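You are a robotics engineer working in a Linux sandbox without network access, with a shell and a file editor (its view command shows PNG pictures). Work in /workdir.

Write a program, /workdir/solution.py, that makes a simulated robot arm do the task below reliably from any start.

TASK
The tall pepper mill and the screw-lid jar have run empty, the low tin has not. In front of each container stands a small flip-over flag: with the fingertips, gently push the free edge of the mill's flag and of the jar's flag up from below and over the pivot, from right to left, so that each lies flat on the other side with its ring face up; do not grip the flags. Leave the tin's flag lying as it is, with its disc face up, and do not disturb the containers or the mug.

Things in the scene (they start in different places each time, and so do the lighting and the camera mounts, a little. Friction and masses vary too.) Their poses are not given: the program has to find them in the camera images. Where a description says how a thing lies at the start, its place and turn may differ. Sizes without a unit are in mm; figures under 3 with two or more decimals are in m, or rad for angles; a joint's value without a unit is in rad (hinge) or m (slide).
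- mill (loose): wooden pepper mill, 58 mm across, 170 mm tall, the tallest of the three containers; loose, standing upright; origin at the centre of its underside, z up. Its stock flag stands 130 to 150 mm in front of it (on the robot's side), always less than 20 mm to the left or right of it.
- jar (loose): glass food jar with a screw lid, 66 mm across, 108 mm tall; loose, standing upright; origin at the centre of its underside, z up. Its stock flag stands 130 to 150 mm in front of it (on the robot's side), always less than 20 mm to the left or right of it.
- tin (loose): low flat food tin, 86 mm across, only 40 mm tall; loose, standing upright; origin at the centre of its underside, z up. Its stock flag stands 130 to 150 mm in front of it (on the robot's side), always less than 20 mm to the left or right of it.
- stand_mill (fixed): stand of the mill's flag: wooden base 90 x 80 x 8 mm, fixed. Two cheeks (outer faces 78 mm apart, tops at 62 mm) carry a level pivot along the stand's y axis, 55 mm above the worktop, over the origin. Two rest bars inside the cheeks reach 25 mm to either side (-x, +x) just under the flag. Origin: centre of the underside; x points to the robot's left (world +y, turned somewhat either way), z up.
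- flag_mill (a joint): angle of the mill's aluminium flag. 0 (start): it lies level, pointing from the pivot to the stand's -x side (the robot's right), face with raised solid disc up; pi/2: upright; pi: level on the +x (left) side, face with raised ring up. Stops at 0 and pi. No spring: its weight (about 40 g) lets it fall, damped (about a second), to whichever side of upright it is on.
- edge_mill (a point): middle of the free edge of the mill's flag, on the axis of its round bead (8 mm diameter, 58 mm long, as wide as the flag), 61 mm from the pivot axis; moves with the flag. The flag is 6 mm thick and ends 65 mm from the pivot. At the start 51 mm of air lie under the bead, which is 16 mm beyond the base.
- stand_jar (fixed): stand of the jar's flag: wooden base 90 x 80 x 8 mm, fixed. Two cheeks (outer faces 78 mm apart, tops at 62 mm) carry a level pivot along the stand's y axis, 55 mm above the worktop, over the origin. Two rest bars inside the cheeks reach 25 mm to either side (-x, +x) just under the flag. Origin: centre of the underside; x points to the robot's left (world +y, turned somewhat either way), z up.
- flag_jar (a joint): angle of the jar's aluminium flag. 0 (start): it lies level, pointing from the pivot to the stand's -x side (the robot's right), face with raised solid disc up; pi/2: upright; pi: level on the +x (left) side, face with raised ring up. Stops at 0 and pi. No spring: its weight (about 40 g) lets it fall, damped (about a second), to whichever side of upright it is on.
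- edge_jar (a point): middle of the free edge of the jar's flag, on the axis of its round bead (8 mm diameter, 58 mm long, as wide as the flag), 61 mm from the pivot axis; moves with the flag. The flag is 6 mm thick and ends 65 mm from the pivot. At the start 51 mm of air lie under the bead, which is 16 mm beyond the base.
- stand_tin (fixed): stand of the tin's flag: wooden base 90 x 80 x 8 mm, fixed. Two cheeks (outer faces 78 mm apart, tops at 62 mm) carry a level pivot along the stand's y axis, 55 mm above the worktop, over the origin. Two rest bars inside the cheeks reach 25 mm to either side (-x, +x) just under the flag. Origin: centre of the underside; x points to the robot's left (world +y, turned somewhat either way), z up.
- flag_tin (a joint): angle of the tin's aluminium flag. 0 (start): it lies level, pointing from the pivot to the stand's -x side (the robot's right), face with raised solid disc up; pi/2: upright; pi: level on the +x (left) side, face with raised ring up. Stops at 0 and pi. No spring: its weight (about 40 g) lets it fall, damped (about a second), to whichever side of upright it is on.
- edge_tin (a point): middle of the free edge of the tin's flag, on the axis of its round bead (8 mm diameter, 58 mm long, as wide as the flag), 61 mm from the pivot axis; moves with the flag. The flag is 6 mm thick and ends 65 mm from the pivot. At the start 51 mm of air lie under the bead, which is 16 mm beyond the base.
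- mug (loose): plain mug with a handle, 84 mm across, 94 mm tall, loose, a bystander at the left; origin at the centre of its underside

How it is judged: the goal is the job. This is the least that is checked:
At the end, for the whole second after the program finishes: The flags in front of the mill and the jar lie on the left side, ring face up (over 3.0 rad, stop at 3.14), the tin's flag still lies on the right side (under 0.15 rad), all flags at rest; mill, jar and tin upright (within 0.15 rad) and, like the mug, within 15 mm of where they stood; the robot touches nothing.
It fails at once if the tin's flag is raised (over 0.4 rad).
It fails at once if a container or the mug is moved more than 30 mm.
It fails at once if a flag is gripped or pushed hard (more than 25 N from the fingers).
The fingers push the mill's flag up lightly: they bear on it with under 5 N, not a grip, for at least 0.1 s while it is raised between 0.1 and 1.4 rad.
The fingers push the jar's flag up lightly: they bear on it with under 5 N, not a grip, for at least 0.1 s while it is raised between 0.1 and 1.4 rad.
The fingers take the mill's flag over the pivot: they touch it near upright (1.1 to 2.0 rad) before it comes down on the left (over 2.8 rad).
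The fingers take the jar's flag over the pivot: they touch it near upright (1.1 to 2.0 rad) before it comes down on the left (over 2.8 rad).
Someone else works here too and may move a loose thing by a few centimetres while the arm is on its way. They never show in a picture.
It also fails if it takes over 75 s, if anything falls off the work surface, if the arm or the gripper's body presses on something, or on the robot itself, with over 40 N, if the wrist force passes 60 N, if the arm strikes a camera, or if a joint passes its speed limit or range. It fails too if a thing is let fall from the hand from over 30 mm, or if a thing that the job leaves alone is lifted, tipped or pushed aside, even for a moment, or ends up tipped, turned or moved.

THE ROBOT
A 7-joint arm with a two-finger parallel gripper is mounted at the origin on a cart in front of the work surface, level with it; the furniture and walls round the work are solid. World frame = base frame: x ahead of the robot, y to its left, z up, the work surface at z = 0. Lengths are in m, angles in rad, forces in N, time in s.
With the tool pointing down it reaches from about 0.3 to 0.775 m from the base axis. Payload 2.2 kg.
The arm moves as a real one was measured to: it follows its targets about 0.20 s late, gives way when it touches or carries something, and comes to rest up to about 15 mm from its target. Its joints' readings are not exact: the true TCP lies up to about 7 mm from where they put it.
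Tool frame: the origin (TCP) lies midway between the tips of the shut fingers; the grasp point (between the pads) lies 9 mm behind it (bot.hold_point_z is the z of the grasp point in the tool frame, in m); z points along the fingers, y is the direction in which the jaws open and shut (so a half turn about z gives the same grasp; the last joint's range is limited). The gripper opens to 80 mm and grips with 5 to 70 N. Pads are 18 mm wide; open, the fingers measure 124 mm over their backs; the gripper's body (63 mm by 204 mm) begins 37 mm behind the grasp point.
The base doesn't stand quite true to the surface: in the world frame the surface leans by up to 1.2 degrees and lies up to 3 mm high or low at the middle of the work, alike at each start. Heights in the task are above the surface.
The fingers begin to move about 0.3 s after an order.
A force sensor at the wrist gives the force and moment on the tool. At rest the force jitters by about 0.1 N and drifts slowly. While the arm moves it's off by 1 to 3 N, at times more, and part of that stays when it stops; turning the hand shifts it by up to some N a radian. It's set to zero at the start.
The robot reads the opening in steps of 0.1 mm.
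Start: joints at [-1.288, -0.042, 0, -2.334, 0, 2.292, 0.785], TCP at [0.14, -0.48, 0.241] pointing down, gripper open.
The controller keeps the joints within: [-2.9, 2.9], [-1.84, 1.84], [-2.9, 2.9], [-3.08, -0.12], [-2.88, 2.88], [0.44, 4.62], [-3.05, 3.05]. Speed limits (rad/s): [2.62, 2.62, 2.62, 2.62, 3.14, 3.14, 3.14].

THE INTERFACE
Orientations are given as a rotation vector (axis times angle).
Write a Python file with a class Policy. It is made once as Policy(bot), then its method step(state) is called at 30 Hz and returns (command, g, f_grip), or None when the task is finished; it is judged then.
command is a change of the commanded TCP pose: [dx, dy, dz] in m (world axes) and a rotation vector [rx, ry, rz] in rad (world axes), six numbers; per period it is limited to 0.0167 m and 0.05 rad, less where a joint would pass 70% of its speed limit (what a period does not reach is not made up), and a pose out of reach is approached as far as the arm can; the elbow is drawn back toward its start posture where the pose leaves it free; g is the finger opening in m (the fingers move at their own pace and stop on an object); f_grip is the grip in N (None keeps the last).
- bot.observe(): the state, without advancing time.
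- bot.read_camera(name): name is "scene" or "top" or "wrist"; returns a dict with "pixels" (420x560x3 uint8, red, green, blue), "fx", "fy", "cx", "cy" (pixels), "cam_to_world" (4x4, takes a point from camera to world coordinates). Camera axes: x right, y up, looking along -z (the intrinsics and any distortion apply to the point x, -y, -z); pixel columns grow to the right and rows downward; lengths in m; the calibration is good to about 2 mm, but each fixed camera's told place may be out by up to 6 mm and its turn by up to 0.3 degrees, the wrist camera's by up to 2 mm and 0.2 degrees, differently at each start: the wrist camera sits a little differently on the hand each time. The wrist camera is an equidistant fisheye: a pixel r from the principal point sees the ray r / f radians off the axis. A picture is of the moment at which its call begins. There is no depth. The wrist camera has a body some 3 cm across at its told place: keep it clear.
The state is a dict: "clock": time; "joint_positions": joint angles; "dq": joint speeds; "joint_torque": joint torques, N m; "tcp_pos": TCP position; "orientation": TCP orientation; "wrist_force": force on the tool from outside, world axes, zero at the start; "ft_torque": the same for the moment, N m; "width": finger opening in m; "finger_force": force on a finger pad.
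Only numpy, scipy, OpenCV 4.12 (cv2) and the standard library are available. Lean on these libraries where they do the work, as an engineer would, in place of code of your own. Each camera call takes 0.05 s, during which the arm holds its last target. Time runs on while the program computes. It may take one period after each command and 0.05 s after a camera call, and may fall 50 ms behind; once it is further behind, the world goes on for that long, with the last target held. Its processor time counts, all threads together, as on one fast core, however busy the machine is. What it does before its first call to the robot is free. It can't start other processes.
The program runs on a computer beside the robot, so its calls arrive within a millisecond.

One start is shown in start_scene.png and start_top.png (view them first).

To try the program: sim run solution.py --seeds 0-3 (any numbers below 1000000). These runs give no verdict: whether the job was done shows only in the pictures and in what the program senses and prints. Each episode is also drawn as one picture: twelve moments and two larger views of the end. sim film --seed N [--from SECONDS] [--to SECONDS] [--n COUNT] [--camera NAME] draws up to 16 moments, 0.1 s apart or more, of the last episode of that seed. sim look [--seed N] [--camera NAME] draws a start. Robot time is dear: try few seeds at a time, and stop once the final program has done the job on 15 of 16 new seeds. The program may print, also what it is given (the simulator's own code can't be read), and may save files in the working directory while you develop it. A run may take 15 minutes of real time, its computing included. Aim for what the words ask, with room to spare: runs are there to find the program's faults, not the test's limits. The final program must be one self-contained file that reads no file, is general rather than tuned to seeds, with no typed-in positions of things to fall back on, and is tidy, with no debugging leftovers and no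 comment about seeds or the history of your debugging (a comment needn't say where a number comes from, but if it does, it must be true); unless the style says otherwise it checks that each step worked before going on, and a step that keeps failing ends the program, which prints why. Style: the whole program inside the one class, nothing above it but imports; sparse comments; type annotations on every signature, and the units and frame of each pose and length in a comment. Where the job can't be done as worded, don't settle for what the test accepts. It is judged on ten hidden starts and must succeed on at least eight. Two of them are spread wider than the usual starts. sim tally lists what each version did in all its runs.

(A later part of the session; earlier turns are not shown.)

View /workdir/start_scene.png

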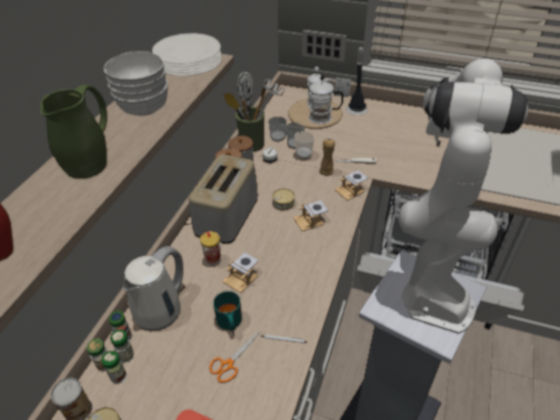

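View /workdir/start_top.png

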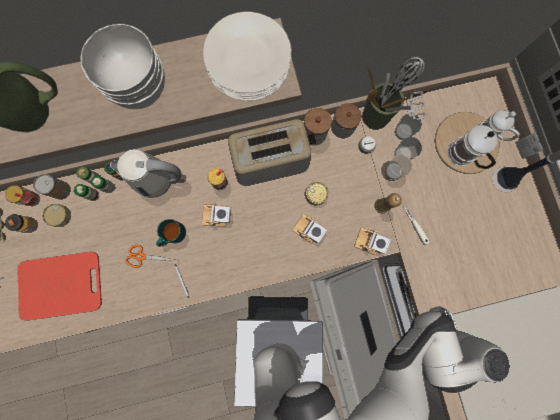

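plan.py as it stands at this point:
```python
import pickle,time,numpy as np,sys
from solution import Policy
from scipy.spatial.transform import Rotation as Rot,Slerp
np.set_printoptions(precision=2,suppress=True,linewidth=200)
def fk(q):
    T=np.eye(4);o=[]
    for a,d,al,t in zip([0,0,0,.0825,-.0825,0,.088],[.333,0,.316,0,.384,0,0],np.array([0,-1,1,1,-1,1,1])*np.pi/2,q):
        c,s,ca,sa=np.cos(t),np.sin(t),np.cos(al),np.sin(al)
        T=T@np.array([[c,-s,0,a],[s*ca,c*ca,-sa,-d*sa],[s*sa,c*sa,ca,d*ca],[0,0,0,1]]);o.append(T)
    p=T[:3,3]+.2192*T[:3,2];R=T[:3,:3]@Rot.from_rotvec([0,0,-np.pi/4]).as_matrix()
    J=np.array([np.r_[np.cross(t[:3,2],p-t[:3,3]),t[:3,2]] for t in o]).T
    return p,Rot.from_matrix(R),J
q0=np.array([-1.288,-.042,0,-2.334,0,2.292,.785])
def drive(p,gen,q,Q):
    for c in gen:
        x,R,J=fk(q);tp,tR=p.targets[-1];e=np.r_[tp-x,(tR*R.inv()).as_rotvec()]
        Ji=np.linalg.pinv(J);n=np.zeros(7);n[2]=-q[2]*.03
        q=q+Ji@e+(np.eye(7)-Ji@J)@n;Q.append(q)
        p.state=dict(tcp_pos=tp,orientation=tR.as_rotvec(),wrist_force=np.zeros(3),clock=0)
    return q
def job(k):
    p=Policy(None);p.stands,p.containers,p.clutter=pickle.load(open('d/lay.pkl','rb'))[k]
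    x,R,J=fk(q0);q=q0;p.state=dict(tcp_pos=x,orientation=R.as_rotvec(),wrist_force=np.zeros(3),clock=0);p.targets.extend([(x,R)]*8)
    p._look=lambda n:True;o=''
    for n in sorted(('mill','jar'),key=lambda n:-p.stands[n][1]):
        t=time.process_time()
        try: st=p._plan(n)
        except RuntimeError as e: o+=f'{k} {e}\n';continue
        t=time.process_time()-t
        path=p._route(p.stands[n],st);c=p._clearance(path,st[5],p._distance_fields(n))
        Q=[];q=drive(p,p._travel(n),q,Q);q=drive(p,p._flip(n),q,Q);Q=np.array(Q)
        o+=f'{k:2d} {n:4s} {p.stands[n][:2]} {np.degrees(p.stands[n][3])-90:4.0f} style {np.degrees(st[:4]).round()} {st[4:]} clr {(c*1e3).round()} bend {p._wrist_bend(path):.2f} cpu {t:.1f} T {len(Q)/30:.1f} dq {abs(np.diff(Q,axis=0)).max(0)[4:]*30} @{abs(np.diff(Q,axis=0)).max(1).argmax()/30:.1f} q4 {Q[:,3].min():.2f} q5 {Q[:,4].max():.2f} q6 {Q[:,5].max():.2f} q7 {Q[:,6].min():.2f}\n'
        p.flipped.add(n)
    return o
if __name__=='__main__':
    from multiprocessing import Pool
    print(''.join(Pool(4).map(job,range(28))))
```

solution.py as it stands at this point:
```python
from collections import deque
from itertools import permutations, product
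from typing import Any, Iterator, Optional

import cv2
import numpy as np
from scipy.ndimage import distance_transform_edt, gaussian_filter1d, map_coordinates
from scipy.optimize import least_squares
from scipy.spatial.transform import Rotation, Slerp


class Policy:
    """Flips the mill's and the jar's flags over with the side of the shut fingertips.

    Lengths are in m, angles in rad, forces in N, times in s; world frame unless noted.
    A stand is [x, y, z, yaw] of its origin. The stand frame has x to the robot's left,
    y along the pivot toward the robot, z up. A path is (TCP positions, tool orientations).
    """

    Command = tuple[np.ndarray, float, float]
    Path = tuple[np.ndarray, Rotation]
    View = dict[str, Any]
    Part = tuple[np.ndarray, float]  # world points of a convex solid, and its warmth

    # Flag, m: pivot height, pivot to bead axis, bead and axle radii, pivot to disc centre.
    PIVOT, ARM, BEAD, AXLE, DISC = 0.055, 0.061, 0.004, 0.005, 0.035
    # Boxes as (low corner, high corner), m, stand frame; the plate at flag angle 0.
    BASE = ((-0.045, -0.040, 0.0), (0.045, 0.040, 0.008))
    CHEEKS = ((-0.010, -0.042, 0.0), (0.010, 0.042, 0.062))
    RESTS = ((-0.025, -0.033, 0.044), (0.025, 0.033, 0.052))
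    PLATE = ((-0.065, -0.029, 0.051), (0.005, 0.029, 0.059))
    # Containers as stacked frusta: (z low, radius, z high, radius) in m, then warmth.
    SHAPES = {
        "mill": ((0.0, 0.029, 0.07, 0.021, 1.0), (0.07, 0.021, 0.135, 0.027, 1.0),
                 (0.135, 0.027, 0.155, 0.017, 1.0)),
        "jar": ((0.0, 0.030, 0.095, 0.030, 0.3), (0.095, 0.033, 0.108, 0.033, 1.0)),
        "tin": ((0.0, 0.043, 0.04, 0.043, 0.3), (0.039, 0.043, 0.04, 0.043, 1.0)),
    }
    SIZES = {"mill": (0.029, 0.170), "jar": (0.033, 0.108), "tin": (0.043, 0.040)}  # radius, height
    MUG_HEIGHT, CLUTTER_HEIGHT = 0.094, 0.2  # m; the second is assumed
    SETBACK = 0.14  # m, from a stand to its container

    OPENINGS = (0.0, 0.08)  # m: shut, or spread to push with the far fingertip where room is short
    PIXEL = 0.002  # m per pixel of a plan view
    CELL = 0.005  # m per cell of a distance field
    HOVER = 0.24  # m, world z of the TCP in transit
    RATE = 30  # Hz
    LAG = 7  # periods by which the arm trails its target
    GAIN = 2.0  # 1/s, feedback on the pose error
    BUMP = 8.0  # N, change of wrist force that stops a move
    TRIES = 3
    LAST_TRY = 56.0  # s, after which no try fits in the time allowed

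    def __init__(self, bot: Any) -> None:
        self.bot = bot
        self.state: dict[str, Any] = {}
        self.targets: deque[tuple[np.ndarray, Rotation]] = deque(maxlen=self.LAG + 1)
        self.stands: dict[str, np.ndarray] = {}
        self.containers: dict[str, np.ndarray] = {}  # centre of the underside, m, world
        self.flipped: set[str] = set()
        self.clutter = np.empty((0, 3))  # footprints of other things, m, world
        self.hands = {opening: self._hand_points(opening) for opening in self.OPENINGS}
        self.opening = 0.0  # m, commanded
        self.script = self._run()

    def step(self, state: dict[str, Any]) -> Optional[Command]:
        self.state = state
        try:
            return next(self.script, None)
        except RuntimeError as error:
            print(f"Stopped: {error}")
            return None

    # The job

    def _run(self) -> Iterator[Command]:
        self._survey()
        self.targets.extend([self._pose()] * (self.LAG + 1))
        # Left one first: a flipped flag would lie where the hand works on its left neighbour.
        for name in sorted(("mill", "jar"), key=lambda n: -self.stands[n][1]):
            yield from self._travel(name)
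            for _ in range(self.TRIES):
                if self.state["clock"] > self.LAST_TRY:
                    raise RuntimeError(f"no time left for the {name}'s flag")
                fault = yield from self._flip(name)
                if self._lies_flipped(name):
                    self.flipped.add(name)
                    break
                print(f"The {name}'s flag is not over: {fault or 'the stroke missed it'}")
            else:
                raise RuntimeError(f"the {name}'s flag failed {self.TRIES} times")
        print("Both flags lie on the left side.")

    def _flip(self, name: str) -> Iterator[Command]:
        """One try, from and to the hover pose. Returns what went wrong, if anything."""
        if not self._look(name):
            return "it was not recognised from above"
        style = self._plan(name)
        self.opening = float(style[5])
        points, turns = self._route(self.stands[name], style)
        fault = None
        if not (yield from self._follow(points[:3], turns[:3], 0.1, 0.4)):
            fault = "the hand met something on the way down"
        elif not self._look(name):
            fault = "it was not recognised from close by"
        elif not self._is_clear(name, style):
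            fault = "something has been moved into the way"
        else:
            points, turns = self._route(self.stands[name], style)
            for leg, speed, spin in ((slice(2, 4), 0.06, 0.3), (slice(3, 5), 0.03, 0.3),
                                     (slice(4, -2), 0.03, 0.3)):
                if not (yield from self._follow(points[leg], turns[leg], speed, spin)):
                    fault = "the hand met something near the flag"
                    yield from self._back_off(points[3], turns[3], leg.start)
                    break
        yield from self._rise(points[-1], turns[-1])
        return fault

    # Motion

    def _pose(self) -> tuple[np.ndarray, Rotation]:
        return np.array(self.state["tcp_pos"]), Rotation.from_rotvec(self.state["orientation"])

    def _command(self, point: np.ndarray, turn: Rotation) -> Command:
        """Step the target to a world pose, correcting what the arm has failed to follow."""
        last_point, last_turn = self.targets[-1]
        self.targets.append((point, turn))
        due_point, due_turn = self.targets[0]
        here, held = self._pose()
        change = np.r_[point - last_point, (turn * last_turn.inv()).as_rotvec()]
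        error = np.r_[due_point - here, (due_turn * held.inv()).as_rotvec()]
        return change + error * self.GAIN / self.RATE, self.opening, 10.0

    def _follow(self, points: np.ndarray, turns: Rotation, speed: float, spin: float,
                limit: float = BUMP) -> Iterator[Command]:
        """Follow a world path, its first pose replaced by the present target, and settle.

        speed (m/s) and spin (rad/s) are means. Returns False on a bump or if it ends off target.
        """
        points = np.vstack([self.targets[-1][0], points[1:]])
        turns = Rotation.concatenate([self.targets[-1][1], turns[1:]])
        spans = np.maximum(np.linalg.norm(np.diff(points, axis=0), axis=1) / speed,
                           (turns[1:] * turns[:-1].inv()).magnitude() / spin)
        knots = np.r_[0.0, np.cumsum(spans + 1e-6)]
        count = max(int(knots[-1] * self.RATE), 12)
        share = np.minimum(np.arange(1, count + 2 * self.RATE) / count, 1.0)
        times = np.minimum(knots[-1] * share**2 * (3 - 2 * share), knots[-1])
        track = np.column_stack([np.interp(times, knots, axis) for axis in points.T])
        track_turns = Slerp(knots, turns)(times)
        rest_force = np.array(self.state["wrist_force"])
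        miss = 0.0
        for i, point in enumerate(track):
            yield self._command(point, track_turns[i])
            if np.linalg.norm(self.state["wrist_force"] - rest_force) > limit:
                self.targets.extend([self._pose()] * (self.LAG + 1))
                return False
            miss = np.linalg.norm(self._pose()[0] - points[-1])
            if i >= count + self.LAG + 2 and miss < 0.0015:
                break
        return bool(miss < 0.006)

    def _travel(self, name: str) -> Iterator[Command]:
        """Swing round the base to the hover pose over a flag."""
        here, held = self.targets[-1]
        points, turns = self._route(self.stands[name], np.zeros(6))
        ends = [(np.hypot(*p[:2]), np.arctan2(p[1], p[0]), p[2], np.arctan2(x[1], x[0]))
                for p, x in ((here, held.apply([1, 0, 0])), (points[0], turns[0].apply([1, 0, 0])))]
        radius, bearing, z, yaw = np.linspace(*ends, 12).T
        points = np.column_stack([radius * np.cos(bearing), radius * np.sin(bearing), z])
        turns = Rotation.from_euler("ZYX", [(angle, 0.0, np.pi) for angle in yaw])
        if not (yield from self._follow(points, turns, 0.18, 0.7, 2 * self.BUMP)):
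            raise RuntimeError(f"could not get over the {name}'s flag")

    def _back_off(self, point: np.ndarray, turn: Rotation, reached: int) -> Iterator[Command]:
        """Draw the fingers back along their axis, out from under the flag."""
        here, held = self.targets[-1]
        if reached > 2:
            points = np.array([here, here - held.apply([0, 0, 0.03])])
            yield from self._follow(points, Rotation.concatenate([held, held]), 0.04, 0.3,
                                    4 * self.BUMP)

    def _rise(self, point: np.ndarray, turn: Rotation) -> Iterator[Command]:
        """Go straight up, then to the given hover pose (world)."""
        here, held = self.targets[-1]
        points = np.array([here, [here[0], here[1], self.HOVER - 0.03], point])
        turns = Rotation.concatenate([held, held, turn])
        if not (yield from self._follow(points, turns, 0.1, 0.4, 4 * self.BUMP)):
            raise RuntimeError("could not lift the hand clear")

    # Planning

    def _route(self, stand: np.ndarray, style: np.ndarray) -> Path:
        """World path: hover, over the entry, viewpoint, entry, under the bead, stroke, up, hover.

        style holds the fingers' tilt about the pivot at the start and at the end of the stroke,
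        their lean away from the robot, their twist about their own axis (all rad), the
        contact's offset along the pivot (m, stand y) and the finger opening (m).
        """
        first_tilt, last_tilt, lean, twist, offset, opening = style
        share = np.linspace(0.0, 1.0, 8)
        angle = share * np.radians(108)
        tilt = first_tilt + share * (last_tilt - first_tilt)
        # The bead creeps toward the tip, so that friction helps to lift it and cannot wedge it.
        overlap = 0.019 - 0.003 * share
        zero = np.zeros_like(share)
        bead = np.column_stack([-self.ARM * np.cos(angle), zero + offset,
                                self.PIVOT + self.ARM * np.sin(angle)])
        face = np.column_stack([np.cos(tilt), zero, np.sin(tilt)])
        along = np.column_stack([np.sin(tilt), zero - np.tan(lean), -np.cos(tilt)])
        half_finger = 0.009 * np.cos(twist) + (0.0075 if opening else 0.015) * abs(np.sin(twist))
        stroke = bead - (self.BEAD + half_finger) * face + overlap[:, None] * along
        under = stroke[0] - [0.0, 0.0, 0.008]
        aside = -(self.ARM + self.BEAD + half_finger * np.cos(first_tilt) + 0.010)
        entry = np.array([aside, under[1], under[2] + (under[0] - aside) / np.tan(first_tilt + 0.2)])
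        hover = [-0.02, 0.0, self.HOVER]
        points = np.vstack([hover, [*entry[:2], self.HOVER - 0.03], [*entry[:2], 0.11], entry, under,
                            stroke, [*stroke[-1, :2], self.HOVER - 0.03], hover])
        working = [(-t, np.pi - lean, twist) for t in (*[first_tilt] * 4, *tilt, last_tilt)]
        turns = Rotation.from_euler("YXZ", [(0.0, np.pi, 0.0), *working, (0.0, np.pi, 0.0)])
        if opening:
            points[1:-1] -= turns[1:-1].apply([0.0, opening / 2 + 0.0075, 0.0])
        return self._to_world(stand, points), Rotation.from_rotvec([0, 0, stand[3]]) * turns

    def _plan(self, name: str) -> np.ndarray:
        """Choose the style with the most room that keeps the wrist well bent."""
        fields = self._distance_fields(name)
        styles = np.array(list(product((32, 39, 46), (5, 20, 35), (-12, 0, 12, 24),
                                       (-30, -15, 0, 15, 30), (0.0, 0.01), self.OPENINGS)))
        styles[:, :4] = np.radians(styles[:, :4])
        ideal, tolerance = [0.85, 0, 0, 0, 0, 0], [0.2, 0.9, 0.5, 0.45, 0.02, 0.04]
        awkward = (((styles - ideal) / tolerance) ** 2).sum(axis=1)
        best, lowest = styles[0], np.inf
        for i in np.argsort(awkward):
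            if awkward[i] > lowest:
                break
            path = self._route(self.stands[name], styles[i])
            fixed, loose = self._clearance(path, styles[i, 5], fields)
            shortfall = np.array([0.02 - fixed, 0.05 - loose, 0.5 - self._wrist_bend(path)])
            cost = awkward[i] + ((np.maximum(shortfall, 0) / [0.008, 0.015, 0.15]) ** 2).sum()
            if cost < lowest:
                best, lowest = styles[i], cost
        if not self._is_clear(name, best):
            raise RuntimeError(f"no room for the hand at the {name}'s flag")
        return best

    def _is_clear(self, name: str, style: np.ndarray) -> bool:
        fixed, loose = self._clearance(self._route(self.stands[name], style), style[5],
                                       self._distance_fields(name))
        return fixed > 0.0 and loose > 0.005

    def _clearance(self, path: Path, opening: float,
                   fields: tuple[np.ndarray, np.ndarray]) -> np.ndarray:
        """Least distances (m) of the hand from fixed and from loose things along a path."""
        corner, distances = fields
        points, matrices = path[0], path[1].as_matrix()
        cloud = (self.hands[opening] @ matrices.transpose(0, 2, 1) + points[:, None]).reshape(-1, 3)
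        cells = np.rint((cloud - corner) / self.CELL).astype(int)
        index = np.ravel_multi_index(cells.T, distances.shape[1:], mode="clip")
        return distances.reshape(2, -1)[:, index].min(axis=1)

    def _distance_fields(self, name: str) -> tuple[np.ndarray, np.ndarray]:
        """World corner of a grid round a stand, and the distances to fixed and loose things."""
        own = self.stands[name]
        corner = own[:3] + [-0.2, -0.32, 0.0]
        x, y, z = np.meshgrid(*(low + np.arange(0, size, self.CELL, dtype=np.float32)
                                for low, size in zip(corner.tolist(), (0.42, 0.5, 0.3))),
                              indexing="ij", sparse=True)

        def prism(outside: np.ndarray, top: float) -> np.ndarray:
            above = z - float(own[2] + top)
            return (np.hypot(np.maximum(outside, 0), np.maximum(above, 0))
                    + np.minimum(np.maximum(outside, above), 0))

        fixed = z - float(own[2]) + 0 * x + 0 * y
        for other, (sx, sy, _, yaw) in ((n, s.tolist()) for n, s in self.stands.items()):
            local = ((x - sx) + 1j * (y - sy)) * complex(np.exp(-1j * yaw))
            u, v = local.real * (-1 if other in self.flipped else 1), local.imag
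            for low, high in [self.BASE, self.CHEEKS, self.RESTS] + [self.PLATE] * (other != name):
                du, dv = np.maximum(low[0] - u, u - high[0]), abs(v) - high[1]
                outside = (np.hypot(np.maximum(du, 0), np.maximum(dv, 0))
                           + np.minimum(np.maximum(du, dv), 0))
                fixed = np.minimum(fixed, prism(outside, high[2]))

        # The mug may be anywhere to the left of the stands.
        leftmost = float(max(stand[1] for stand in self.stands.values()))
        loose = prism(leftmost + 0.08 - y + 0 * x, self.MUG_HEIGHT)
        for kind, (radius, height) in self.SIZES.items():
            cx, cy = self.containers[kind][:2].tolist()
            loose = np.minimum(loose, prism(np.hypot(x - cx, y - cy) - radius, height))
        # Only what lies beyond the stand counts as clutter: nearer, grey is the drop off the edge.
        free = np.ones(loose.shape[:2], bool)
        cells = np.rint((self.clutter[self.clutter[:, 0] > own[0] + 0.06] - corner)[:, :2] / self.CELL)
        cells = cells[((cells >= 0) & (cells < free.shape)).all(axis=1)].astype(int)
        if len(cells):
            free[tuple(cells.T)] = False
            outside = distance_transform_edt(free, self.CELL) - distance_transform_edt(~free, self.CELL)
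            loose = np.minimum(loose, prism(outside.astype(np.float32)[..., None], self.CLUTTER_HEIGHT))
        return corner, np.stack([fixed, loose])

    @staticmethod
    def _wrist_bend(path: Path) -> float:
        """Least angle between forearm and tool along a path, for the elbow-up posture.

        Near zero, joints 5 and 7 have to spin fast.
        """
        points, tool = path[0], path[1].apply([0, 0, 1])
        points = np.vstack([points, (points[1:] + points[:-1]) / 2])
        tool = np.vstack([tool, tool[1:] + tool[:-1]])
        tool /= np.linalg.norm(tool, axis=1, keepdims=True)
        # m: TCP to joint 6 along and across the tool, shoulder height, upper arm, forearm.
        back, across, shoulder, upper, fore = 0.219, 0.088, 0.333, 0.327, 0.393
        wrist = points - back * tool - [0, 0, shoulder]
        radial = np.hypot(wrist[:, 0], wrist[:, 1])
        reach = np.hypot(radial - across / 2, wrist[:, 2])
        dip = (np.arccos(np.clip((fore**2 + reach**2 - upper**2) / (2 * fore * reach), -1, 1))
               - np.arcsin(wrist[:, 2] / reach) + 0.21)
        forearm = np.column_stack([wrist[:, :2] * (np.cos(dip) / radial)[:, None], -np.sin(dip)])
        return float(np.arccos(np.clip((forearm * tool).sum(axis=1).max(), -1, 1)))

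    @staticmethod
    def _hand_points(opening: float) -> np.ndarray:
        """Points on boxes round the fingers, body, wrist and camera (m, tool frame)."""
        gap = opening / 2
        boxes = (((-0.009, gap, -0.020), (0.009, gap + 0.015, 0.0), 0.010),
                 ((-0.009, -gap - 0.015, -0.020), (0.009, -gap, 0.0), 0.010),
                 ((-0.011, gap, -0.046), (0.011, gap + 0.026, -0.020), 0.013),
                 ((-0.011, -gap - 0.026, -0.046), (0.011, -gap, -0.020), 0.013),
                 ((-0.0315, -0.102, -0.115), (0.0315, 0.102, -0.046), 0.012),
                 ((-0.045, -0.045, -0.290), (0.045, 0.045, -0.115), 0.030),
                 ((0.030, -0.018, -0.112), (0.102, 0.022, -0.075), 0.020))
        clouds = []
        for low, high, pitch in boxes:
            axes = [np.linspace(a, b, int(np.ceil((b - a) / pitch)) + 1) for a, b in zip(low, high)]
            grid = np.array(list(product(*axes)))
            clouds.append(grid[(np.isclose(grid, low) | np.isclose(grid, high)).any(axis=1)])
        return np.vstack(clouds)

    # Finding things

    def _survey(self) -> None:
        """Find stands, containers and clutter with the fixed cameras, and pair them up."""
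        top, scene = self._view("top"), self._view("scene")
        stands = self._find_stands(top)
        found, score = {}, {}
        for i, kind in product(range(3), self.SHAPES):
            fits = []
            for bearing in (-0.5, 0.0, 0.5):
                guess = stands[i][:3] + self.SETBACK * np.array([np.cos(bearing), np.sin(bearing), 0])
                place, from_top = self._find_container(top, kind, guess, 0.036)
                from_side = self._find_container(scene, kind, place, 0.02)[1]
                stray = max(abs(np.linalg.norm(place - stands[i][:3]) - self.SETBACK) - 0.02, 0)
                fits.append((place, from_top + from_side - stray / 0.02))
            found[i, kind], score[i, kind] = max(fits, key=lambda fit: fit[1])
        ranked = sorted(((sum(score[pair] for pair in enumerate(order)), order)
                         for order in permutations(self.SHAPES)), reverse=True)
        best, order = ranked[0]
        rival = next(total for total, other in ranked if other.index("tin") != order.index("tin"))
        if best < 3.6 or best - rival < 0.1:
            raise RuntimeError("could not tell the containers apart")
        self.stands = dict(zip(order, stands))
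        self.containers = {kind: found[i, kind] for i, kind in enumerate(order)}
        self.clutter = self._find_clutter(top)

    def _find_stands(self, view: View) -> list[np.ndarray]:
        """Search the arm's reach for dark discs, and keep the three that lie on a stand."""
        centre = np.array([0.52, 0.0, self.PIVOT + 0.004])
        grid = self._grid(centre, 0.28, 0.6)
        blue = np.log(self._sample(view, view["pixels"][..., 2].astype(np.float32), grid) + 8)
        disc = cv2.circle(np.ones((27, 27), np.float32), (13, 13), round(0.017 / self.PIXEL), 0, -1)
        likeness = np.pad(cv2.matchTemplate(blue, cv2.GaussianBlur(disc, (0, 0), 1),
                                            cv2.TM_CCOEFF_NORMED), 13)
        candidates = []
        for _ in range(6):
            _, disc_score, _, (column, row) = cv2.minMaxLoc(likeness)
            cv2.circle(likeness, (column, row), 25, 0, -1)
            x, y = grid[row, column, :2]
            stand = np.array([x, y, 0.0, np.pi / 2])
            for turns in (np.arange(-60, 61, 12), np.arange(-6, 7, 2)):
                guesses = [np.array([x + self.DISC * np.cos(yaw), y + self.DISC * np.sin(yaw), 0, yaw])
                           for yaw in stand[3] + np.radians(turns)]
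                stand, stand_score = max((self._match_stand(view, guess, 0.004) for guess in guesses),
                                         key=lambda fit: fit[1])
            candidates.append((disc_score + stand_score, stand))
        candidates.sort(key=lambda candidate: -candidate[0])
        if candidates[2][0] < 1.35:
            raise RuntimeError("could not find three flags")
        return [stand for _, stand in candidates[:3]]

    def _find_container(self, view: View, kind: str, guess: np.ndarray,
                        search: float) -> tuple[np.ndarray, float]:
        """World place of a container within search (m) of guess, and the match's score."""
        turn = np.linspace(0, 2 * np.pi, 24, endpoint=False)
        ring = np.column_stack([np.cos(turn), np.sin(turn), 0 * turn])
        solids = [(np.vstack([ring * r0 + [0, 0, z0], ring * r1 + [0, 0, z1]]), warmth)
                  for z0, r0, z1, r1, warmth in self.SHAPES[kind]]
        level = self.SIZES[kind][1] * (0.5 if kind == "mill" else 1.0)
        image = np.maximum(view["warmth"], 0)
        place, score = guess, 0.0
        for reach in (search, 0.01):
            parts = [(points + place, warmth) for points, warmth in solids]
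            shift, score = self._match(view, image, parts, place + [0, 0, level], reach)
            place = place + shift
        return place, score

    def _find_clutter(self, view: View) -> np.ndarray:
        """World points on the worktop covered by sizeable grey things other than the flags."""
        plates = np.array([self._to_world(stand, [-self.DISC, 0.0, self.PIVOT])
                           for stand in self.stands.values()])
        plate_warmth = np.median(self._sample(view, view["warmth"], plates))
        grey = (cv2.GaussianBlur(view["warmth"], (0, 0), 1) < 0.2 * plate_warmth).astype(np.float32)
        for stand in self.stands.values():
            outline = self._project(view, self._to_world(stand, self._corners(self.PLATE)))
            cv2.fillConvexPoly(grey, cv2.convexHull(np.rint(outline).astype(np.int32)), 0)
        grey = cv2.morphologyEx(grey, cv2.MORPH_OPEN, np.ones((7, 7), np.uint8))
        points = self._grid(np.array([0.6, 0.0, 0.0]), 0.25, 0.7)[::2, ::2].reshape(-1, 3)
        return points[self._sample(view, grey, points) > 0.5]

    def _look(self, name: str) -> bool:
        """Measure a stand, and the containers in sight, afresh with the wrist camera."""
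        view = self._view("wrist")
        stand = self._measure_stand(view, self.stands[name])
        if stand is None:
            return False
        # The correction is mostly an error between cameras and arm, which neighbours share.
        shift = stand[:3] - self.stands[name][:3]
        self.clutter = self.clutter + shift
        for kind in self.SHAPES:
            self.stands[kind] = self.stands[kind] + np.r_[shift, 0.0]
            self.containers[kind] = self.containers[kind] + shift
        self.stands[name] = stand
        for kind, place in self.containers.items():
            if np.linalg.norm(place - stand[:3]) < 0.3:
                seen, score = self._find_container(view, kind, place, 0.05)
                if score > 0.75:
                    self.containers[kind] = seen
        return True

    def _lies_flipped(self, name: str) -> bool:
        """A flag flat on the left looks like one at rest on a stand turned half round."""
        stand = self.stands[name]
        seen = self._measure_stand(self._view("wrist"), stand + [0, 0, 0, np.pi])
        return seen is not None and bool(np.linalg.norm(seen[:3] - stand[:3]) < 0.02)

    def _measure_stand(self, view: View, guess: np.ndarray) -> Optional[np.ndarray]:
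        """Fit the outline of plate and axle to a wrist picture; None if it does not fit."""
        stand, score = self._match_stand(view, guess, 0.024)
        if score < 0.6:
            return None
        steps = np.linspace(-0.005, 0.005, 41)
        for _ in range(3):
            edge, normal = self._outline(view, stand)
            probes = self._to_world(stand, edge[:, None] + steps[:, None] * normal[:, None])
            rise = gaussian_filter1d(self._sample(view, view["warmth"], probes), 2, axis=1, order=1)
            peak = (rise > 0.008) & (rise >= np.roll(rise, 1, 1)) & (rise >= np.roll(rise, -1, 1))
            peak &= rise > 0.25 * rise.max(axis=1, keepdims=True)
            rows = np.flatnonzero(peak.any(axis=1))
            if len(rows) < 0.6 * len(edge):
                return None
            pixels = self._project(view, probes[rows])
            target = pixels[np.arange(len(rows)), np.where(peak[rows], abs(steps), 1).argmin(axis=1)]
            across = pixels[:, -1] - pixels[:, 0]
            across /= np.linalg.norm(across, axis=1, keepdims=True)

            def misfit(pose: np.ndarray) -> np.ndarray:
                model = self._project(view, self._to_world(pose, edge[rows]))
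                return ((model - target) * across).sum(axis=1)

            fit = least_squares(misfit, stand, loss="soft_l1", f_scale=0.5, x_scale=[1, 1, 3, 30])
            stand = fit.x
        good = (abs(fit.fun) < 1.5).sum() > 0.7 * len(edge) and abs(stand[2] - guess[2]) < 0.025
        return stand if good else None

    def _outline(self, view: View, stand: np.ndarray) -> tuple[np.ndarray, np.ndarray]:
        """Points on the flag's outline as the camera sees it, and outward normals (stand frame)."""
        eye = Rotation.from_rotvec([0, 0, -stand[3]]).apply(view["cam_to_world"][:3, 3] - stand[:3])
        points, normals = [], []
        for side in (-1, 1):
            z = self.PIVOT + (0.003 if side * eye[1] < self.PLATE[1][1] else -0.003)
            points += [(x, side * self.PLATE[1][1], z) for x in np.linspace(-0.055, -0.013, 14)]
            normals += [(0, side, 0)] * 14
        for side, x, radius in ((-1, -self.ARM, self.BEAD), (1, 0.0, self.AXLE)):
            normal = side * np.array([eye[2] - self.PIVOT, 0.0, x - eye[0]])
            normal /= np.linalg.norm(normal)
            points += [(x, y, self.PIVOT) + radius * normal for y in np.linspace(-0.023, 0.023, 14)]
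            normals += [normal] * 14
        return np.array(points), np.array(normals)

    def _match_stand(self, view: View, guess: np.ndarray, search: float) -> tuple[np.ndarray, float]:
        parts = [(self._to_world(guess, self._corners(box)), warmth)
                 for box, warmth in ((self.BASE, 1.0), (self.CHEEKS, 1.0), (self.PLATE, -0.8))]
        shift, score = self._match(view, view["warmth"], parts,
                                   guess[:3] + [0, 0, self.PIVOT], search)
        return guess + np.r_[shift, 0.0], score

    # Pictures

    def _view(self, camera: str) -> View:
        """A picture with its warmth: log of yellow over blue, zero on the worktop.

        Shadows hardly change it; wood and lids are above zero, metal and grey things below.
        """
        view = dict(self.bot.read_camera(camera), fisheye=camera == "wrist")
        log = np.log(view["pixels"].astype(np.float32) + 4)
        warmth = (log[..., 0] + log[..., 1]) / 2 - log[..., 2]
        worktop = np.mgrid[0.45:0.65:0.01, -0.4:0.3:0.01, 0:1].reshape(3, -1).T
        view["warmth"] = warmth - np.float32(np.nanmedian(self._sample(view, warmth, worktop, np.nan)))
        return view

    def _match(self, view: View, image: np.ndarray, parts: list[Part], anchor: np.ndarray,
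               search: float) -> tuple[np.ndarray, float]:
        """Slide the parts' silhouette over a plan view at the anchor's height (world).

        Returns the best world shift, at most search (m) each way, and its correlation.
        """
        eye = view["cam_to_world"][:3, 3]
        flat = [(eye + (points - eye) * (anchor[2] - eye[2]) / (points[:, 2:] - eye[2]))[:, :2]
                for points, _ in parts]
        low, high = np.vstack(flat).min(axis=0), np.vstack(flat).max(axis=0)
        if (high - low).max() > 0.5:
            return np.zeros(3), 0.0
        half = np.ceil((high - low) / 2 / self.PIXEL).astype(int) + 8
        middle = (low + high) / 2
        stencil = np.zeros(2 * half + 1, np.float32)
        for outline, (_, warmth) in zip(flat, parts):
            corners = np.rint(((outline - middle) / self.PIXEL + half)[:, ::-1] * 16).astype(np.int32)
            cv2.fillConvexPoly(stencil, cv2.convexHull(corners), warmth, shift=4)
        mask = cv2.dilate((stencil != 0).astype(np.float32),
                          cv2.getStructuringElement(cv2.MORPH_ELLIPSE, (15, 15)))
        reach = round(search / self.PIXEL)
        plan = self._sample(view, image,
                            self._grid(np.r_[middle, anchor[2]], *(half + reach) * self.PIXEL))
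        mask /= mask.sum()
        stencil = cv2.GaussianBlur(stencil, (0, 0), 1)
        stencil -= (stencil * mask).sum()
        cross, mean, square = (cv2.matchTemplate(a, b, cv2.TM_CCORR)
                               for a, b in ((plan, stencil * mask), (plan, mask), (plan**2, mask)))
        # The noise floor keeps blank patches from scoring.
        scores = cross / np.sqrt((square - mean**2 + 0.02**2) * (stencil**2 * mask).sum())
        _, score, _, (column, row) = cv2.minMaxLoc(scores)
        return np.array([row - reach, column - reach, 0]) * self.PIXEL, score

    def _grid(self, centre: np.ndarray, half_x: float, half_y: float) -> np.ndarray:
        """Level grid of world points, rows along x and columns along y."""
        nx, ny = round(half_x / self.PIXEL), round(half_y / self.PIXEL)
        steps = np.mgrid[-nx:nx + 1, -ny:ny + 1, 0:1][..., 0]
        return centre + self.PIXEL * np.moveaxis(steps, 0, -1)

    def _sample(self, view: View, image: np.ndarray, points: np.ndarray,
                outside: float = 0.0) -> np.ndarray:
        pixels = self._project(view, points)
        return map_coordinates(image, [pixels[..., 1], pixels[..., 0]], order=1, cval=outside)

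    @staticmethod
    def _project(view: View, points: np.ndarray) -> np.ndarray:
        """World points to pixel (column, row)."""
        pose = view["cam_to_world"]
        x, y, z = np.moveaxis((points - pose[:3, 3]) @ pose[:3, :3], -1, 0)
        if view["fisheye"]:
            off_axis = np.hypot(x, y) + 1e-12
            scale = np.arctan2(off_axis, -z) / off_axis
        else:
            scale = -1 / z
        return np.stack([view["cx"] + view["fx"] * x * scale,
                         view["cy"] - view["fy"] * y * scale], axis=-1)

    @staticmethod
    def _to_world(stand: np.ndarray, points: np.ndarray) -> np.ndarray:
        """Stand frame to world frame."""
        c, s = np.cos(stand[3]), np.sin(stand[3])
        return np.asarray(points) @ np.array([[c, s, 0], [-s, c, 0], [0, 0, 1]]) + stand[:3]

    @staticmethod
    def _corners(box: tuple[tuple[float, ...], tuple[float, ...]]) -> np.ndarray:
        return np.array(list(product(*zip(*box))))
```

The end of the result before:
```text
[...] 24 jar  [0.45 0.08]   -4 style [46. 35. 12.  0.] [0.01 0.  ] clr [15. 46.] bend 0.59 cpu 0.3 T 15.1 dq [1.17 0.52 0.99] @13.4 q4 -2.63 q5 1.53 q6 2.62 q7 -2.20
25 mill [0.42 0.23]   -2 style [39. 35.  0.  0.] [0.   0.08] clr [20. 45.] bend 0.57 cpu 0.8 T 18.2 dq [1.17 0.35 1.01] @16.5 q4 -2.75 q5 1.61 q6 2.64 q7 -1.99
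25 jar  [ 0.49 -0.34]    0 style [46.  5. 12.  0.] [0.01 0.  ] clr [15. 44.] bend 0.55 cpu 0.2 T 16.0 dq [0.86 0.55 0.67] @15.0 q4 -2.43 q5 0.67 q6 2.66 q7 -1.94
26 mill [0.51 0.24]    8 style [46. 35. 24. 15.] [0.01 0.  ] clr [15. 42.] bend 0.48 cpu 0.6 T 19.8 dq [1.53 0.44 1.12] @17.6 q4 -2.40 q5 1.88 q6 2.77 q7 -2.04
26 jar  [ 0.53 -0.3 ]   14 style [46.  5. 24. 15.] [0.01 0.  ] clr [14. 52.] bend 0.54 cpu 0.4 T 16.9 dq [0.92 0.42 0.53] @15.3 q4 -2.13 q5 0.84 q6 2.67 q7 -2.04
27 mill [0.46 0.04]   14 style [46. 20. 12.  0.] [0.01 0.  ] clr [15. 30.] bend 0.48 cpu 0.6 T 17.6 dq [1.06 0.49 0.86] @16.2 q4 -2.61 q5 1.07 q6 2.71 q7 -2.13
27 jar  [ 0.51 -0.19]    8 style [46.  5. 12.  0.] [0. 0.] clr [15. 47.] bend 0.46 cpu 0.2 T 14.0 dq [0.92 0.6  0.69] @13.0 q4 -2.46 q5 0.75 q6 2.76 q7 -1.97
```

```bash
cd /workdir; python3 - <<'E'
s=open('solution.py').read()
def rep(a,b):
    global s
    assert s.count(a)==1,a
    s=s.replace(a,b)
def between(a,b,new):
    global s
    i=s.index(a);j=s.index(b,i);s=s[:i]+new+s[j:]
rep("import least_squares","import differential_evolution, least_squares")
between("    def _plan(","    def _clearance(",'''    def _plan(self, name: str) -> np.ndarray:
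        """Choose a natural style that leaves room and keeps the arm well within its range."""
        fields = self._distance_fields(name)
        bounds = [(0.52, 0.87), (0.0, 0.7), (-0.25, 0.5), (-0.6, 0.6), (-0.01, 0.012)]
        ideal, tolerance = [0.85, 0, 0, 0, 0, 0], [0.2, 0.9, 0.5, 0.45, 0.02, 0.04]

        def cost(shape: np.ndarray, opening: float) -> float:
            style = np.r_[shape, opening]
            margins = self._margins(name, style, fields)
            shortfall = np.maximum(1 - margins / self.COMFORT, 0)
            return float((((style - ideal) / tolerance) ** 2).sum()
                         + (10 * shortfall**2 + 40 * shortfall**6).sum())

        best, lowest = np.zeros(6), np.inf
        for opening in self.OPENINGS:
            if (opening / tolerance[5]) ** 2 < lowest:
                found = differential_evolution(cost, bounds, (opening,), popsize=6, maxiter=16,
                                               polish=False, rng=1)
                if found.fun < lowest:
                    best, lowest = np.r_[found.x, opening], found.fun
        if (self._margins(name, best, fields) <= 0).any():
            raise RuntimeError(f"no room for the hand at the {name}'s flag")
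        return best

    def _margins(self, name: str, style: np.ndarray, fields: Fields) -> np.ndarray:
        """What a style has to spare, in the order and units of COMFORT."""
        path = self._route(self.stands[name], style)
        fixed, loose = self._clearance(path, style[5], fields)
        bend, stretch = self._arm_posture(path)
        return np.array([fixed, loose - 0.004, bend - 0.15, stretch])

''')
rep('''    def _clearance(self, path: Path, opening: float,
                   fields: tuple[np.ndarray, np.ndarray]) -> np.ndarray:''','''    def _clearance(self, path: Path, opening: float, fields: Fields) -> np.ndarray:''')
rep('''(self, name: str) -> tuple[np.ndarray, np.ndarray]:
        """World corner of a grid round a stand, and the distances to fixed and loose things."""
''','''(self, name: str) -> Fields:
''')
rep("    View = dict","    Fields = tuple[np.ndarray, np.ndarray]  # a grid's world corner; distances to fixed, loose things\n    View = dict")
rep("elif not self._is_clear(name, style):","elif (self._margins(name, style, self._distance_fields(name)) <= 0).any():")
rep("    TRIES = 3","    # Margins sought: from fixed things (m), from loose things (m), wrist bend (rad), reach (m).\n    COMFORT = (0.02, 0.046, 0.4, 0.06)\n    TRIES = 3")
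between("    def _wrist_bend","    @staticmethod\n    def _hand_points",'''    def _arm_posture(path: Path) -> tuple[float, float]:
        """Least angle between forearm and tool, and least reach to spare (m), along a path.

        The elbow is taken to be up. At a small angle, joints 5 and 7 have to spin fast.
        """
        points, tool = path[0], path[1].apply([0, 0, 1])
        points = np.vstack([points, (points[1:] + points[:-1]) / 2])
        tool = np.vstack([tool, tool[1:] + tool[:-1]])
        tool /= np.linalg.norm(tool, axis=1, keepdims=True)
        # m: TCP to joint 6 along and across the tool, shoulder height, upper arm, forearm.
        back, across, shoulder, upper, fore = 0.219, 0.088, 0.333, 0.327, 0.393
        wrist = on_axis = points - back * tool - [0, 0, shoulder]
        for _ in range(3):
            reach, radial = np.linalg.norm(wrist, axis=1), np.hypot(wrist[:, 0], wrist[:, 1])
            dip = (np.arccos(np.clip((fore**2 + reach**2 - upper**2) / (2 * fore * reach), -1, 1))
                   - np.arcsin(wrist[:, 2] / reach) + 0.21)
            forearm = np.column_stack([wrist[:, :2] * (np.cos(dip) / radial)[:, None], -np.sin(dip)])
            cosine = (forearm * tool).sum(axis=1, keepdims=True)
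            side = forearm - cosine * tool
            wrist = (wrist + on_axis - across * side / np.linalg.norm(side, axis=1)[:, None]) / 2
        return float(np.arccos(cosine.max())), upper + fore - float(np.linalg.norm(wrist, axis=1).max())

''')
open('solution.py','w').write(s)
E
sed -i 's/bend {p._wrist_bend(path):.2f}/bend {np.array(p._arm_posture(path))}/; s/{Q\[:,3\].min():.2f}/{Q[:,3].min():.2f} {Q[:,3].max():.2f}/' plan.py; OMP_NUM_THREADS=1 python3 plan.py
```

```text
 0 jar  [ 0.5  -0.01]   32 style [32. 15. 17.  3.] [0.01 0.  ] clr [14. 42.] bend [0.53 0.2 ] cpu 1.3 T 17.6 dq [0.97 0.44 0.72] @16.2 q4 -2.46 -2.02 q5 0.84 q6 2.64 q7 -2.13
 0 mill [ 0.56 -0.17]    6 style [45. 22. 29. 19.] [0.01 0.  ] clr [15. 42.] bend [0.59 0.14] cpu 1.2 T 15.7 dq [0.91 0.22 0.46] @13.6 q4 -2.31 -1.76 q5 1.23 q6 2.58 q7 -1.91
 1 mill [0.48 0.21]    2 style [42. 39. 13.  7.] [0.01 0.  ] clr [15. 39.] bend [0.55 0.27] cpu 0.9 T 18.8 dq [1.3  0.36 0.99] @16.9 q4 -2.52 -2.29 q5 1.69 q6 2.63 q7 -2.03
 1 jar  [0.49 0.02]   -2 style [48. 29. 12.  3.] [0. 0.] clr [15. 47.] bend [0.52 0.26] cpu 1.0 T 14.8 dq [1.09 0.48 0.84] @13.1 q4 -2.51 -2.26 q5 1.30 q6 2.64 q7 -2.06
 2 mill [0.54 0.2 ]  -18 style [48. 40.  5. 11.] [0.01 0.  ] clr [15. 40.] bend [0.49 0.21] cpu 1.2 T 19.1 dq [1.31 0.38 0.99] @17.1 q4 -2.45 -2.10 q5 1.79 q6 2.68 q7 -1.78
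 2 jar  [ 0.54 -0.3 ]   -2 style [46.  9. 15. -0.] [0. 0.] clr [15. 55.] bend [0.55 0.06] cpu 1.2 T 15.8 dq [0.89 0.45 0.68] @14.6 q4 -2.10 -1.33 q5 0.78 q6 2.62 q7 -1.88
 3 jar  [0.56 0.32]  -14 style [49. 10. -2. -1.] [0.01 0.  ] clr [19. 36.] bend [0.47 0.15] cpu 1.0 T 18.3 dq [1.23 0.5  1.21] @7.4 q4 -2.33 -1.83 q5 1.68 q6 2.66 q7 -1.78
 3 mill [ 0.51 -0.12]    8 style [44.  9. -3. -2.] [0.   0.08] clr [19. 45.] bend [0.67 0.15] cpu 2.0 T 15.2 dq [0.41 0.62 0.67] @1.3 q4 -2.39 -1.83 q5 0.55 q6 2.49 q7 -1.92
 4 jar  [ 0.43 -0.15]    6 style [48. 20. 15.  3.] [0. 0.] clr [15. 48.] bend [0.56 0.2 ] cpu 1.2 T 17.6 dq [0.89 0.48 0.74] @16.2 q4 -2.54 -2.02 q5 0.92 q6 2.60 q7 -2.09
 4 mill [ 0.53 -0.35]   26 style [30. 21. 20. 30.] [0.   0.08] clr [20. 52.] bend [1.   0.04] cpu 2.1 T 15.5 dq [0.38 0.38 0.72] @0.6 q4 -2.43 -1.24 q5 0.55 q6 2.31 q7 -1.85
 5 jar  [0.54 0.27]  -12 style [47.  2.  0.  1.] [-0.  0.] clr [19. 37.] bend [0.44 0.19] cpu 1.0 T 17.7 dq [1.13 0.42 1.09] @6.9 q4 -2.33 -1.99 q5 1.61 q6 2.69 q7 -1.78
 5 mill [ 0.53 -0.03]   -8 style [47. 39. 27. 15.] [0.01 0.  ] clr [14. 40.] bend [0.57 0.25] cpu 1.4 T 16.9 dq [1.17 0.33 0.76] @14.8 q4 -2.45 -2.00 q5 1.79 q6 2.59 q7 -2.08
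 6 mill [0.45 0.28]   -6 style [49. 37. -4. -2.] [0.   0.08] clr [19. 50.] bend [0.56 0.26] cpu 2.3 T 19.1 dq [1.19 0.49 1.06] @17.4 q4 -2.65 -2.27 q5 1.66 q6 2.61 q7 -1.98
 6 jar  [ 0.45 -0.32]   18 style [46.  8. 22.  8.] [0. 0.] clr [15. 50.] bend [0.58 0.06] cpu 0.9 T 16.9 dq [0.9  0.53 0.7 ] @15.5 q4 -2.27 -1.33 q5 0.79 q6 2.59 q7 -2.28
 7 mill [0.55 0.25]    4 style [48.  1. -2.  0.] [0.   0.08] clr [19. 50.] bend [0.59 0.19] cpu 2.3 T 17.8 dq [0.8  0.45 0.78] @6.5 q4 -2.33 -1.99 q5 1.22 q6 2.56 q7 -1.77
 7 jar  [ 0.53 -0.32]    4 style [43. 10. 21.  5.] [0. 0.] clr [15. 53.] bend [0.56 0.05] cpu 1.1 T 16.5 dq [0.94 0.4  0.63] @15.1 q4 -2.07 -1.31 q5 0.78 q6 2.61 q7 -1.96
 8 jar  [0.39 0.25]   24 style [48. 32. 12. -2.] [0. 0.] clr [15. 47.] bend [0.54 0.29] cpu 1.0 T 18.7 dq [1.1  0.5  0.95] @17.0 q4 -2.57 -2.33 q5 1.38 q6 2.63 q7 -2.18
 8 mill [ 0.46 -0.33]   -6 style [43. 30. 19. 24.] [0. 0.] clr [15. 48.] bend [0.85 0.11] cpu 0.9 T 18.1 dq [0.56 0.31 0.31] @16.2 q4 -2.45 -1.63 q5 0.87 q6 2.32 q7 -1.62
 9 mill [0.54 0.23]    0 style [33. 37. 12. -3.] [0.01 0.  ] clr [15. 32.] bend [0.5 0.2] cpu 1.8 T 18.5 dq [1.28 0.42 1.24] @16.7 q4 -2.33 -2.05 q5 1.50 q6 2.70 q7 -1.93
 9 jar  [0.49 0.04]  -30 style [49. 40.  8.  5.] [0. 0.] clr [15. 39.] bend [0.48 0.3 ] cpu 0.9 T 15.3 dq [1.5  0.51 1.24] @13.5 q4 -2.68 -2.05 q5 1.89 q6 2.69 q7 -2.09
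10 jar  [ 0.48 -0.03]   12 style [41. 17.  8. -7.] [0.01 0.  ] clr [15. 40.] bend [0.53 0.21] cpu 0.9 T 17.2 dq [0.86 0.53 0.88] @16.0 q4 -2.47 -2.08 q5 0.85 q6 2.63 q7 -2.12
10 mill [ 0.48 -0.29]   -2 style [47. 30. 13. 16.] [0. 0.] clr [15. 48.] bend [0.89 0.1 ] cpu 0.9 T 15.6 dq [0.56 0.42 0.27] @14.0 q4 -2.36 -1.57 q5 0.76 q6 2.30 q7 -1.69
11 jar  [0.53 0.23]    8 style [42. 36. 15.  4.] [0.01 0.  ] clr [15. 30.] bend [0.52 0.21] cpu 1.7 T 18.9 dq [1.23 0.35 0.95] @17.1 q4 -2.33 -2.07 q5 1.53 q6 2.65 q7 -1.97
11 mill [ 0.57 -0.23]  -10 style [49. 26. 15. 20.] [0. 0.] clr [15. 45.] bend [0.69 0.11] cpu 1.1 T 17.0 dq [0.7  0.25 0.3 ] @15.0 q4 -2.07 -1.61 q5 1.00 q6 2.47 q7 -1.52
12 mill [ 0.5 -0.1]    0 style [40. 28. 13. -6.] [0.01 0.  ] clr [15. 40.] bend [0.64 0.22] cpu 0.9 T 17.5 dq [0.89 0.48 0.82] @16.0 q4 -2.41 -2.11 q5 1.02 q6 2.52 q7 -2.16
12 jar  [ 0.59 -0.25]   12 style [45. 11. 17. 13.] [0.01 0.08] clr [15. 47.] bend [0.58 0.06] cpu 2.0 T 14.2 dq [0.77 0.39 0.63] @0.5 q4 -2.29 -1.32 q5 0.72 q6 2.59 q7 -1.78
13 mill [0.54 0.26]   16 style [34.  7.  1.  5.] [0.01 0.08] clr [20. 40.] bend [0.55 0.18] cpu 1.8 T 17.5 dq [0.76 0.35 0.68] @6.5 q4 -2.33 -1.98 q5 0.96 q6 2.62 q7 -1.57
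13 jar  [0.49 0.01]  -12 style [47. 29.  7. -0.] [0. 0.] clr [15. 46.] bend [0.52 0.27] cpu 1.2 T 14.9 dq [1.1  0.52 0.92] @13.4 q4 -2.49 -1.98 q5 1.34 q6 2.65 q7 -2.03
14 no room for the hand at the mill's flag
14 jar  [0.48 0.06]   -2 style [46. 35. 17.  6.] [0.01 0.  ] clr [15. 47.] bend [0.55 0.3 ] cpu 1.0 T 18.2 dq [1.19 0.43 0.9 ] @16.4 q4 -2.58 -2.33 q5 1.58 q6 2.62 q7 -2.14
15 jar  [0.51 0.23]    0 style [50.  3.  2.  2.] [0.01 0.  ] clr [19. 37.] bend [0.46 0.23] cpu 0.9 T 17.4 dq [0.87 0.46 0.83] @6.4 q4 -2.34 -2.17 q5 1.41 q6 2.69 q7 -1.87
15 mill [ 0.51 -0.38]  -16 style [47. 32. 19. 12.] [0. 0.] clr [15. 45.] bend [0.86 0.07] cpu 0.9 T 17.8 dq [0.65 0.29 0.37] @16.0 q4 -2.17 -1.43 q5 0.92 q6 2.31 q7 -1.68
16 jar  [0.5  0.18]   20 style [30. 12.  1. -0.] [0.01 0.  ] clr [20. 38.] bend [0.55 0.23] cpu 1.2 T 16.6 dq [0.84 0.42 0.69] @15.6 q4 -2.34 -2.15 q5 0.80 q6 2.62 q7 -1.70
16 mill [ 0.44 -0.09]  -18 style [31. 39. 15. -7.] [0.01 0.  ] clr [11. 42.] bend [0.56 0.33] cpu 1.8 T 15.2 dq [1.03 0.34 1.19] @3.0 q4 -2.65 -2.24 q5 1.52 q6 2.58 q7 -2.38
17 mill [0.57 0.24]   12 style [46. 31. 11.  9.] [0.01 0.08] clr [15. 35.] bend [0.52 0.17] cpu 1.7 T 19.0 dq [1.14 0.33 0.76] @17.2 q4 -2.33 -1.91 q5 1.37 q6 2.65 q7 -1.81
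17 jar  [ 0.62 -0.28]   -8 style [45.  7.  5.  5.] [0.   0.08] clr [20. 51.] bend [0.67 0.06] cpu 1.8 T 15.6 dq [0.45 0.43 0.27] @14.5 q4 -1.94 -1.33 q5 0.72 q6 2.50 q7 -1.63
18 mill [0.56 0.3 ]    6 style [ 30.   4. -10.   1.] [0.   0.08] clr [20. 15.] bend [0.79 0.15] cpu 2.1 T 17.6 dq [0.71 0.34 0.72] @6.7 q4 -2.33 -1.85 q5 0.77 q6 2.39 q7 -1.27
18 jar  [0.47 0.08]   10 style [47. 29. 16.  2.] [0. 0.] clr [15. 43.] bend [0.53 0.27] cpu 1.0 T 15.1 dq [1.12 0.49 0.88] @13.5 q4 -2.56 -1.85 q5 1.34 q6 2.64 q7 -2.16
19 jar  [0.43 0.3 ]  -28 style [47. 40. -8.  1.] [0.01 0.  ] clr [15. 32.] bend [0.44 0.27] cpu 1.8 T 19.4 dq [1.68 0.49 1.54] @17.6 q4 -2.72 -2.31 q5 2.12 q6 2.75 q7 -1.91
19 mill [ 0.44 -0.02]   -4 style [35. 39. 18. -1.] [0.01 0.  ] clr [15. 43.] bend [0.67 0.32] cpu 0.9 T 15.7 dq [0.97 0.44 0.98] @3.4 q4 -2.67 -2.31 q5 1.52 q6 2.47 q7 -2.36
20 mill [0.42 0.31]   -4 style [49. 37. -3. -1.] [0.01 0.08] clr [19. 51.] bend [0.53 0.27] cpu 2.1 T 19.2 dq [1.29 0.48 1.15] @17.5 q4 -2.71 -2.31 q5 1.76 q6 2.64 q7 -2.04
20 jar  [ 0.5  -0.31]   -2 style [49.  6.  8.  0.] [0. 0.] clr [15. 48.] bend [0.55 0.06] cpu 0.9 T 16.2 dq [0.79 0.56 0.53] @15.3 q4 -2.31 -1.34 q5 0.68 q6 2.62 q7 -1.87
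21 jar  [0.5  0.28]  -30 style [ 49.   9. -14. -13.] [0.   0.08] clr [15. 44.] bend [0.5  0.22] cpu 2.0 T 18.8 dq [1.29 0.54 1.41] @7.0 q4 -2.63 -2.12 q5 1.91 q6 2.65 q7 -2.06
21 mill [ 0.46 -0.05]  -34 style [46. 40. 12. 17.] [0.01 0.  ] clr [15. 45.] bend [0.52 0.32] cpu 0.9 T 16.5 dq [1.29 0.37 0.9 ] @14.5 q4 -2.72 -2.12 q5 1.85 q6 2.65 q7 -1.98
22 mill [0.5  0.21]   10 style [40. 38. 17.  0.] [0.01 0.  ] clr [15. 31.] bend [0.57 0.24] cpu 2.0 T 18.7 dq [1.25 0.36 1.01] @16.9 q4 -2.38 -2.19 q5 1.57 q6 2.60 q7 -2.12
22 jar  [ 0.44 -0.06]   -2 style [ 32.  23.   9. -19.] [0.01 0.  ] clr [15. 44.] bend [0.52 0.29] cpu 0.9 T 14.8 dq [0.73 0.53 1.05] @2.9 q4 -2.62 -2.19 q5 1.06 q6 2.64 q7 -2.41
23 mill [0.57 0.3 ]    4 style [44.  4.  1.  2.] [0.01 0.08] clr [20. 40.] bend [0.52 0.15] cpu 1.8 T 18.1 dq [0.94 0.38 0.86] @7.0 q4 -2.33 -1.83 q5 1.32 q6 2.62 q7 -1.69
23 jar  [ 0.46 -0.1 ]   -6 style [45. 24. 13. -3.] [0. 0.] clr [15. 46.] bend [0.52 0.25] cpu 1.0 T 15.7 dq [1.03 0.53 0.9 ] @14.2 q4 -2.55 -1.83 q5 1.13 q6 2.65 q7 -2.17
24 mill [0.42 0.3 ]  -22 style [ 48.  34. -13. -12.] [-0.    0.08] clr [15. 47.] bend [0.51 0.28] cpu 1.8 T 19.5 dq [1.18 0.52 1.3 ] @7.0 q4 -2.80 -2.33 q5 1.91 q6 2.65 q7 -2.12
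24 jar  [0.45 0.08]   -4 style [46. 34. 13. -1.] [0. 0.] clr [15. 47.] bend [0.51 0.31] cpu 1.0 T 15.1 dq [1.24 0.52 1.06] @13.4 q4 -2.62 -2.33 q5 1.56 q6 2.66 q7 -2.23
25 mill [0.42 0.23]   -2 style [42. 35. -4. -1.] [0.01 0.08] clr [19. 50.] bend [0.59 0.31] cpu 1.7 T 18.4 dq [1.02 0.42 0.91] @16.8 q4 -2.73 -2.33 q5 1.50 q6 2.57 q7 -1.96
25 jar  [ 0.49 -0.34]    0 style [46.  9. 15.  4.] [0. 0.] clr [15. 47.] bend [0.54 0.06] cpu 0.9 T 16.4 dq [0.91 0.49 0.59] @15.2 q4 -2.43 -1.33 q5 0.72 q6 2.63 q7 -1.90
26 mill [0.51 0.24]    8 style [44. 37. 18.  1.] [0.01 0.  ] clr [14. 41.] bend [0.51 0.22] cpu 0.9 T 19.1 dq [1.37 0.4  1.12] @17.2 q4 -2.37 -2.12 q5 1.67 q6 2.67 q7 -2.12
26 jar  [ 0.53 -0.3 ]   14 style [40.  8. 26. 13.] [0.01 0.  ] clr [15. 51.] bend [0.56 0.05] cpu 0.9 T 16.8 dq [0.91 0.34 0.53] @15.2 q4 -2.12 -1.31 q5 0.91 q6 2.62 q7 -2.11
27 mill [0.46 0.04]   14 style [47. 33. 26. 13.] [0.01 0.  ] clr [15. 44.] bend [0.63 0.28] cpu 1.0 T 19.1 dq [0.97 0.37 0.63] @17.2 q4 -2.65 -2.32 q5 1.56 q6 2.54 q7 -2.15
27 jar  [ 0.51 -0.19]    8 style [48. 10.  9.  3.] [0. 0.] clr [15. 47.] bend [0.55 0.1 ] cpu 0.8 T 14.1 dq [0.87 0.53 0.54] @13.1 q4 -2.46 -1.58 q5 0.71 q6 2.62 q7 -1.89
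```

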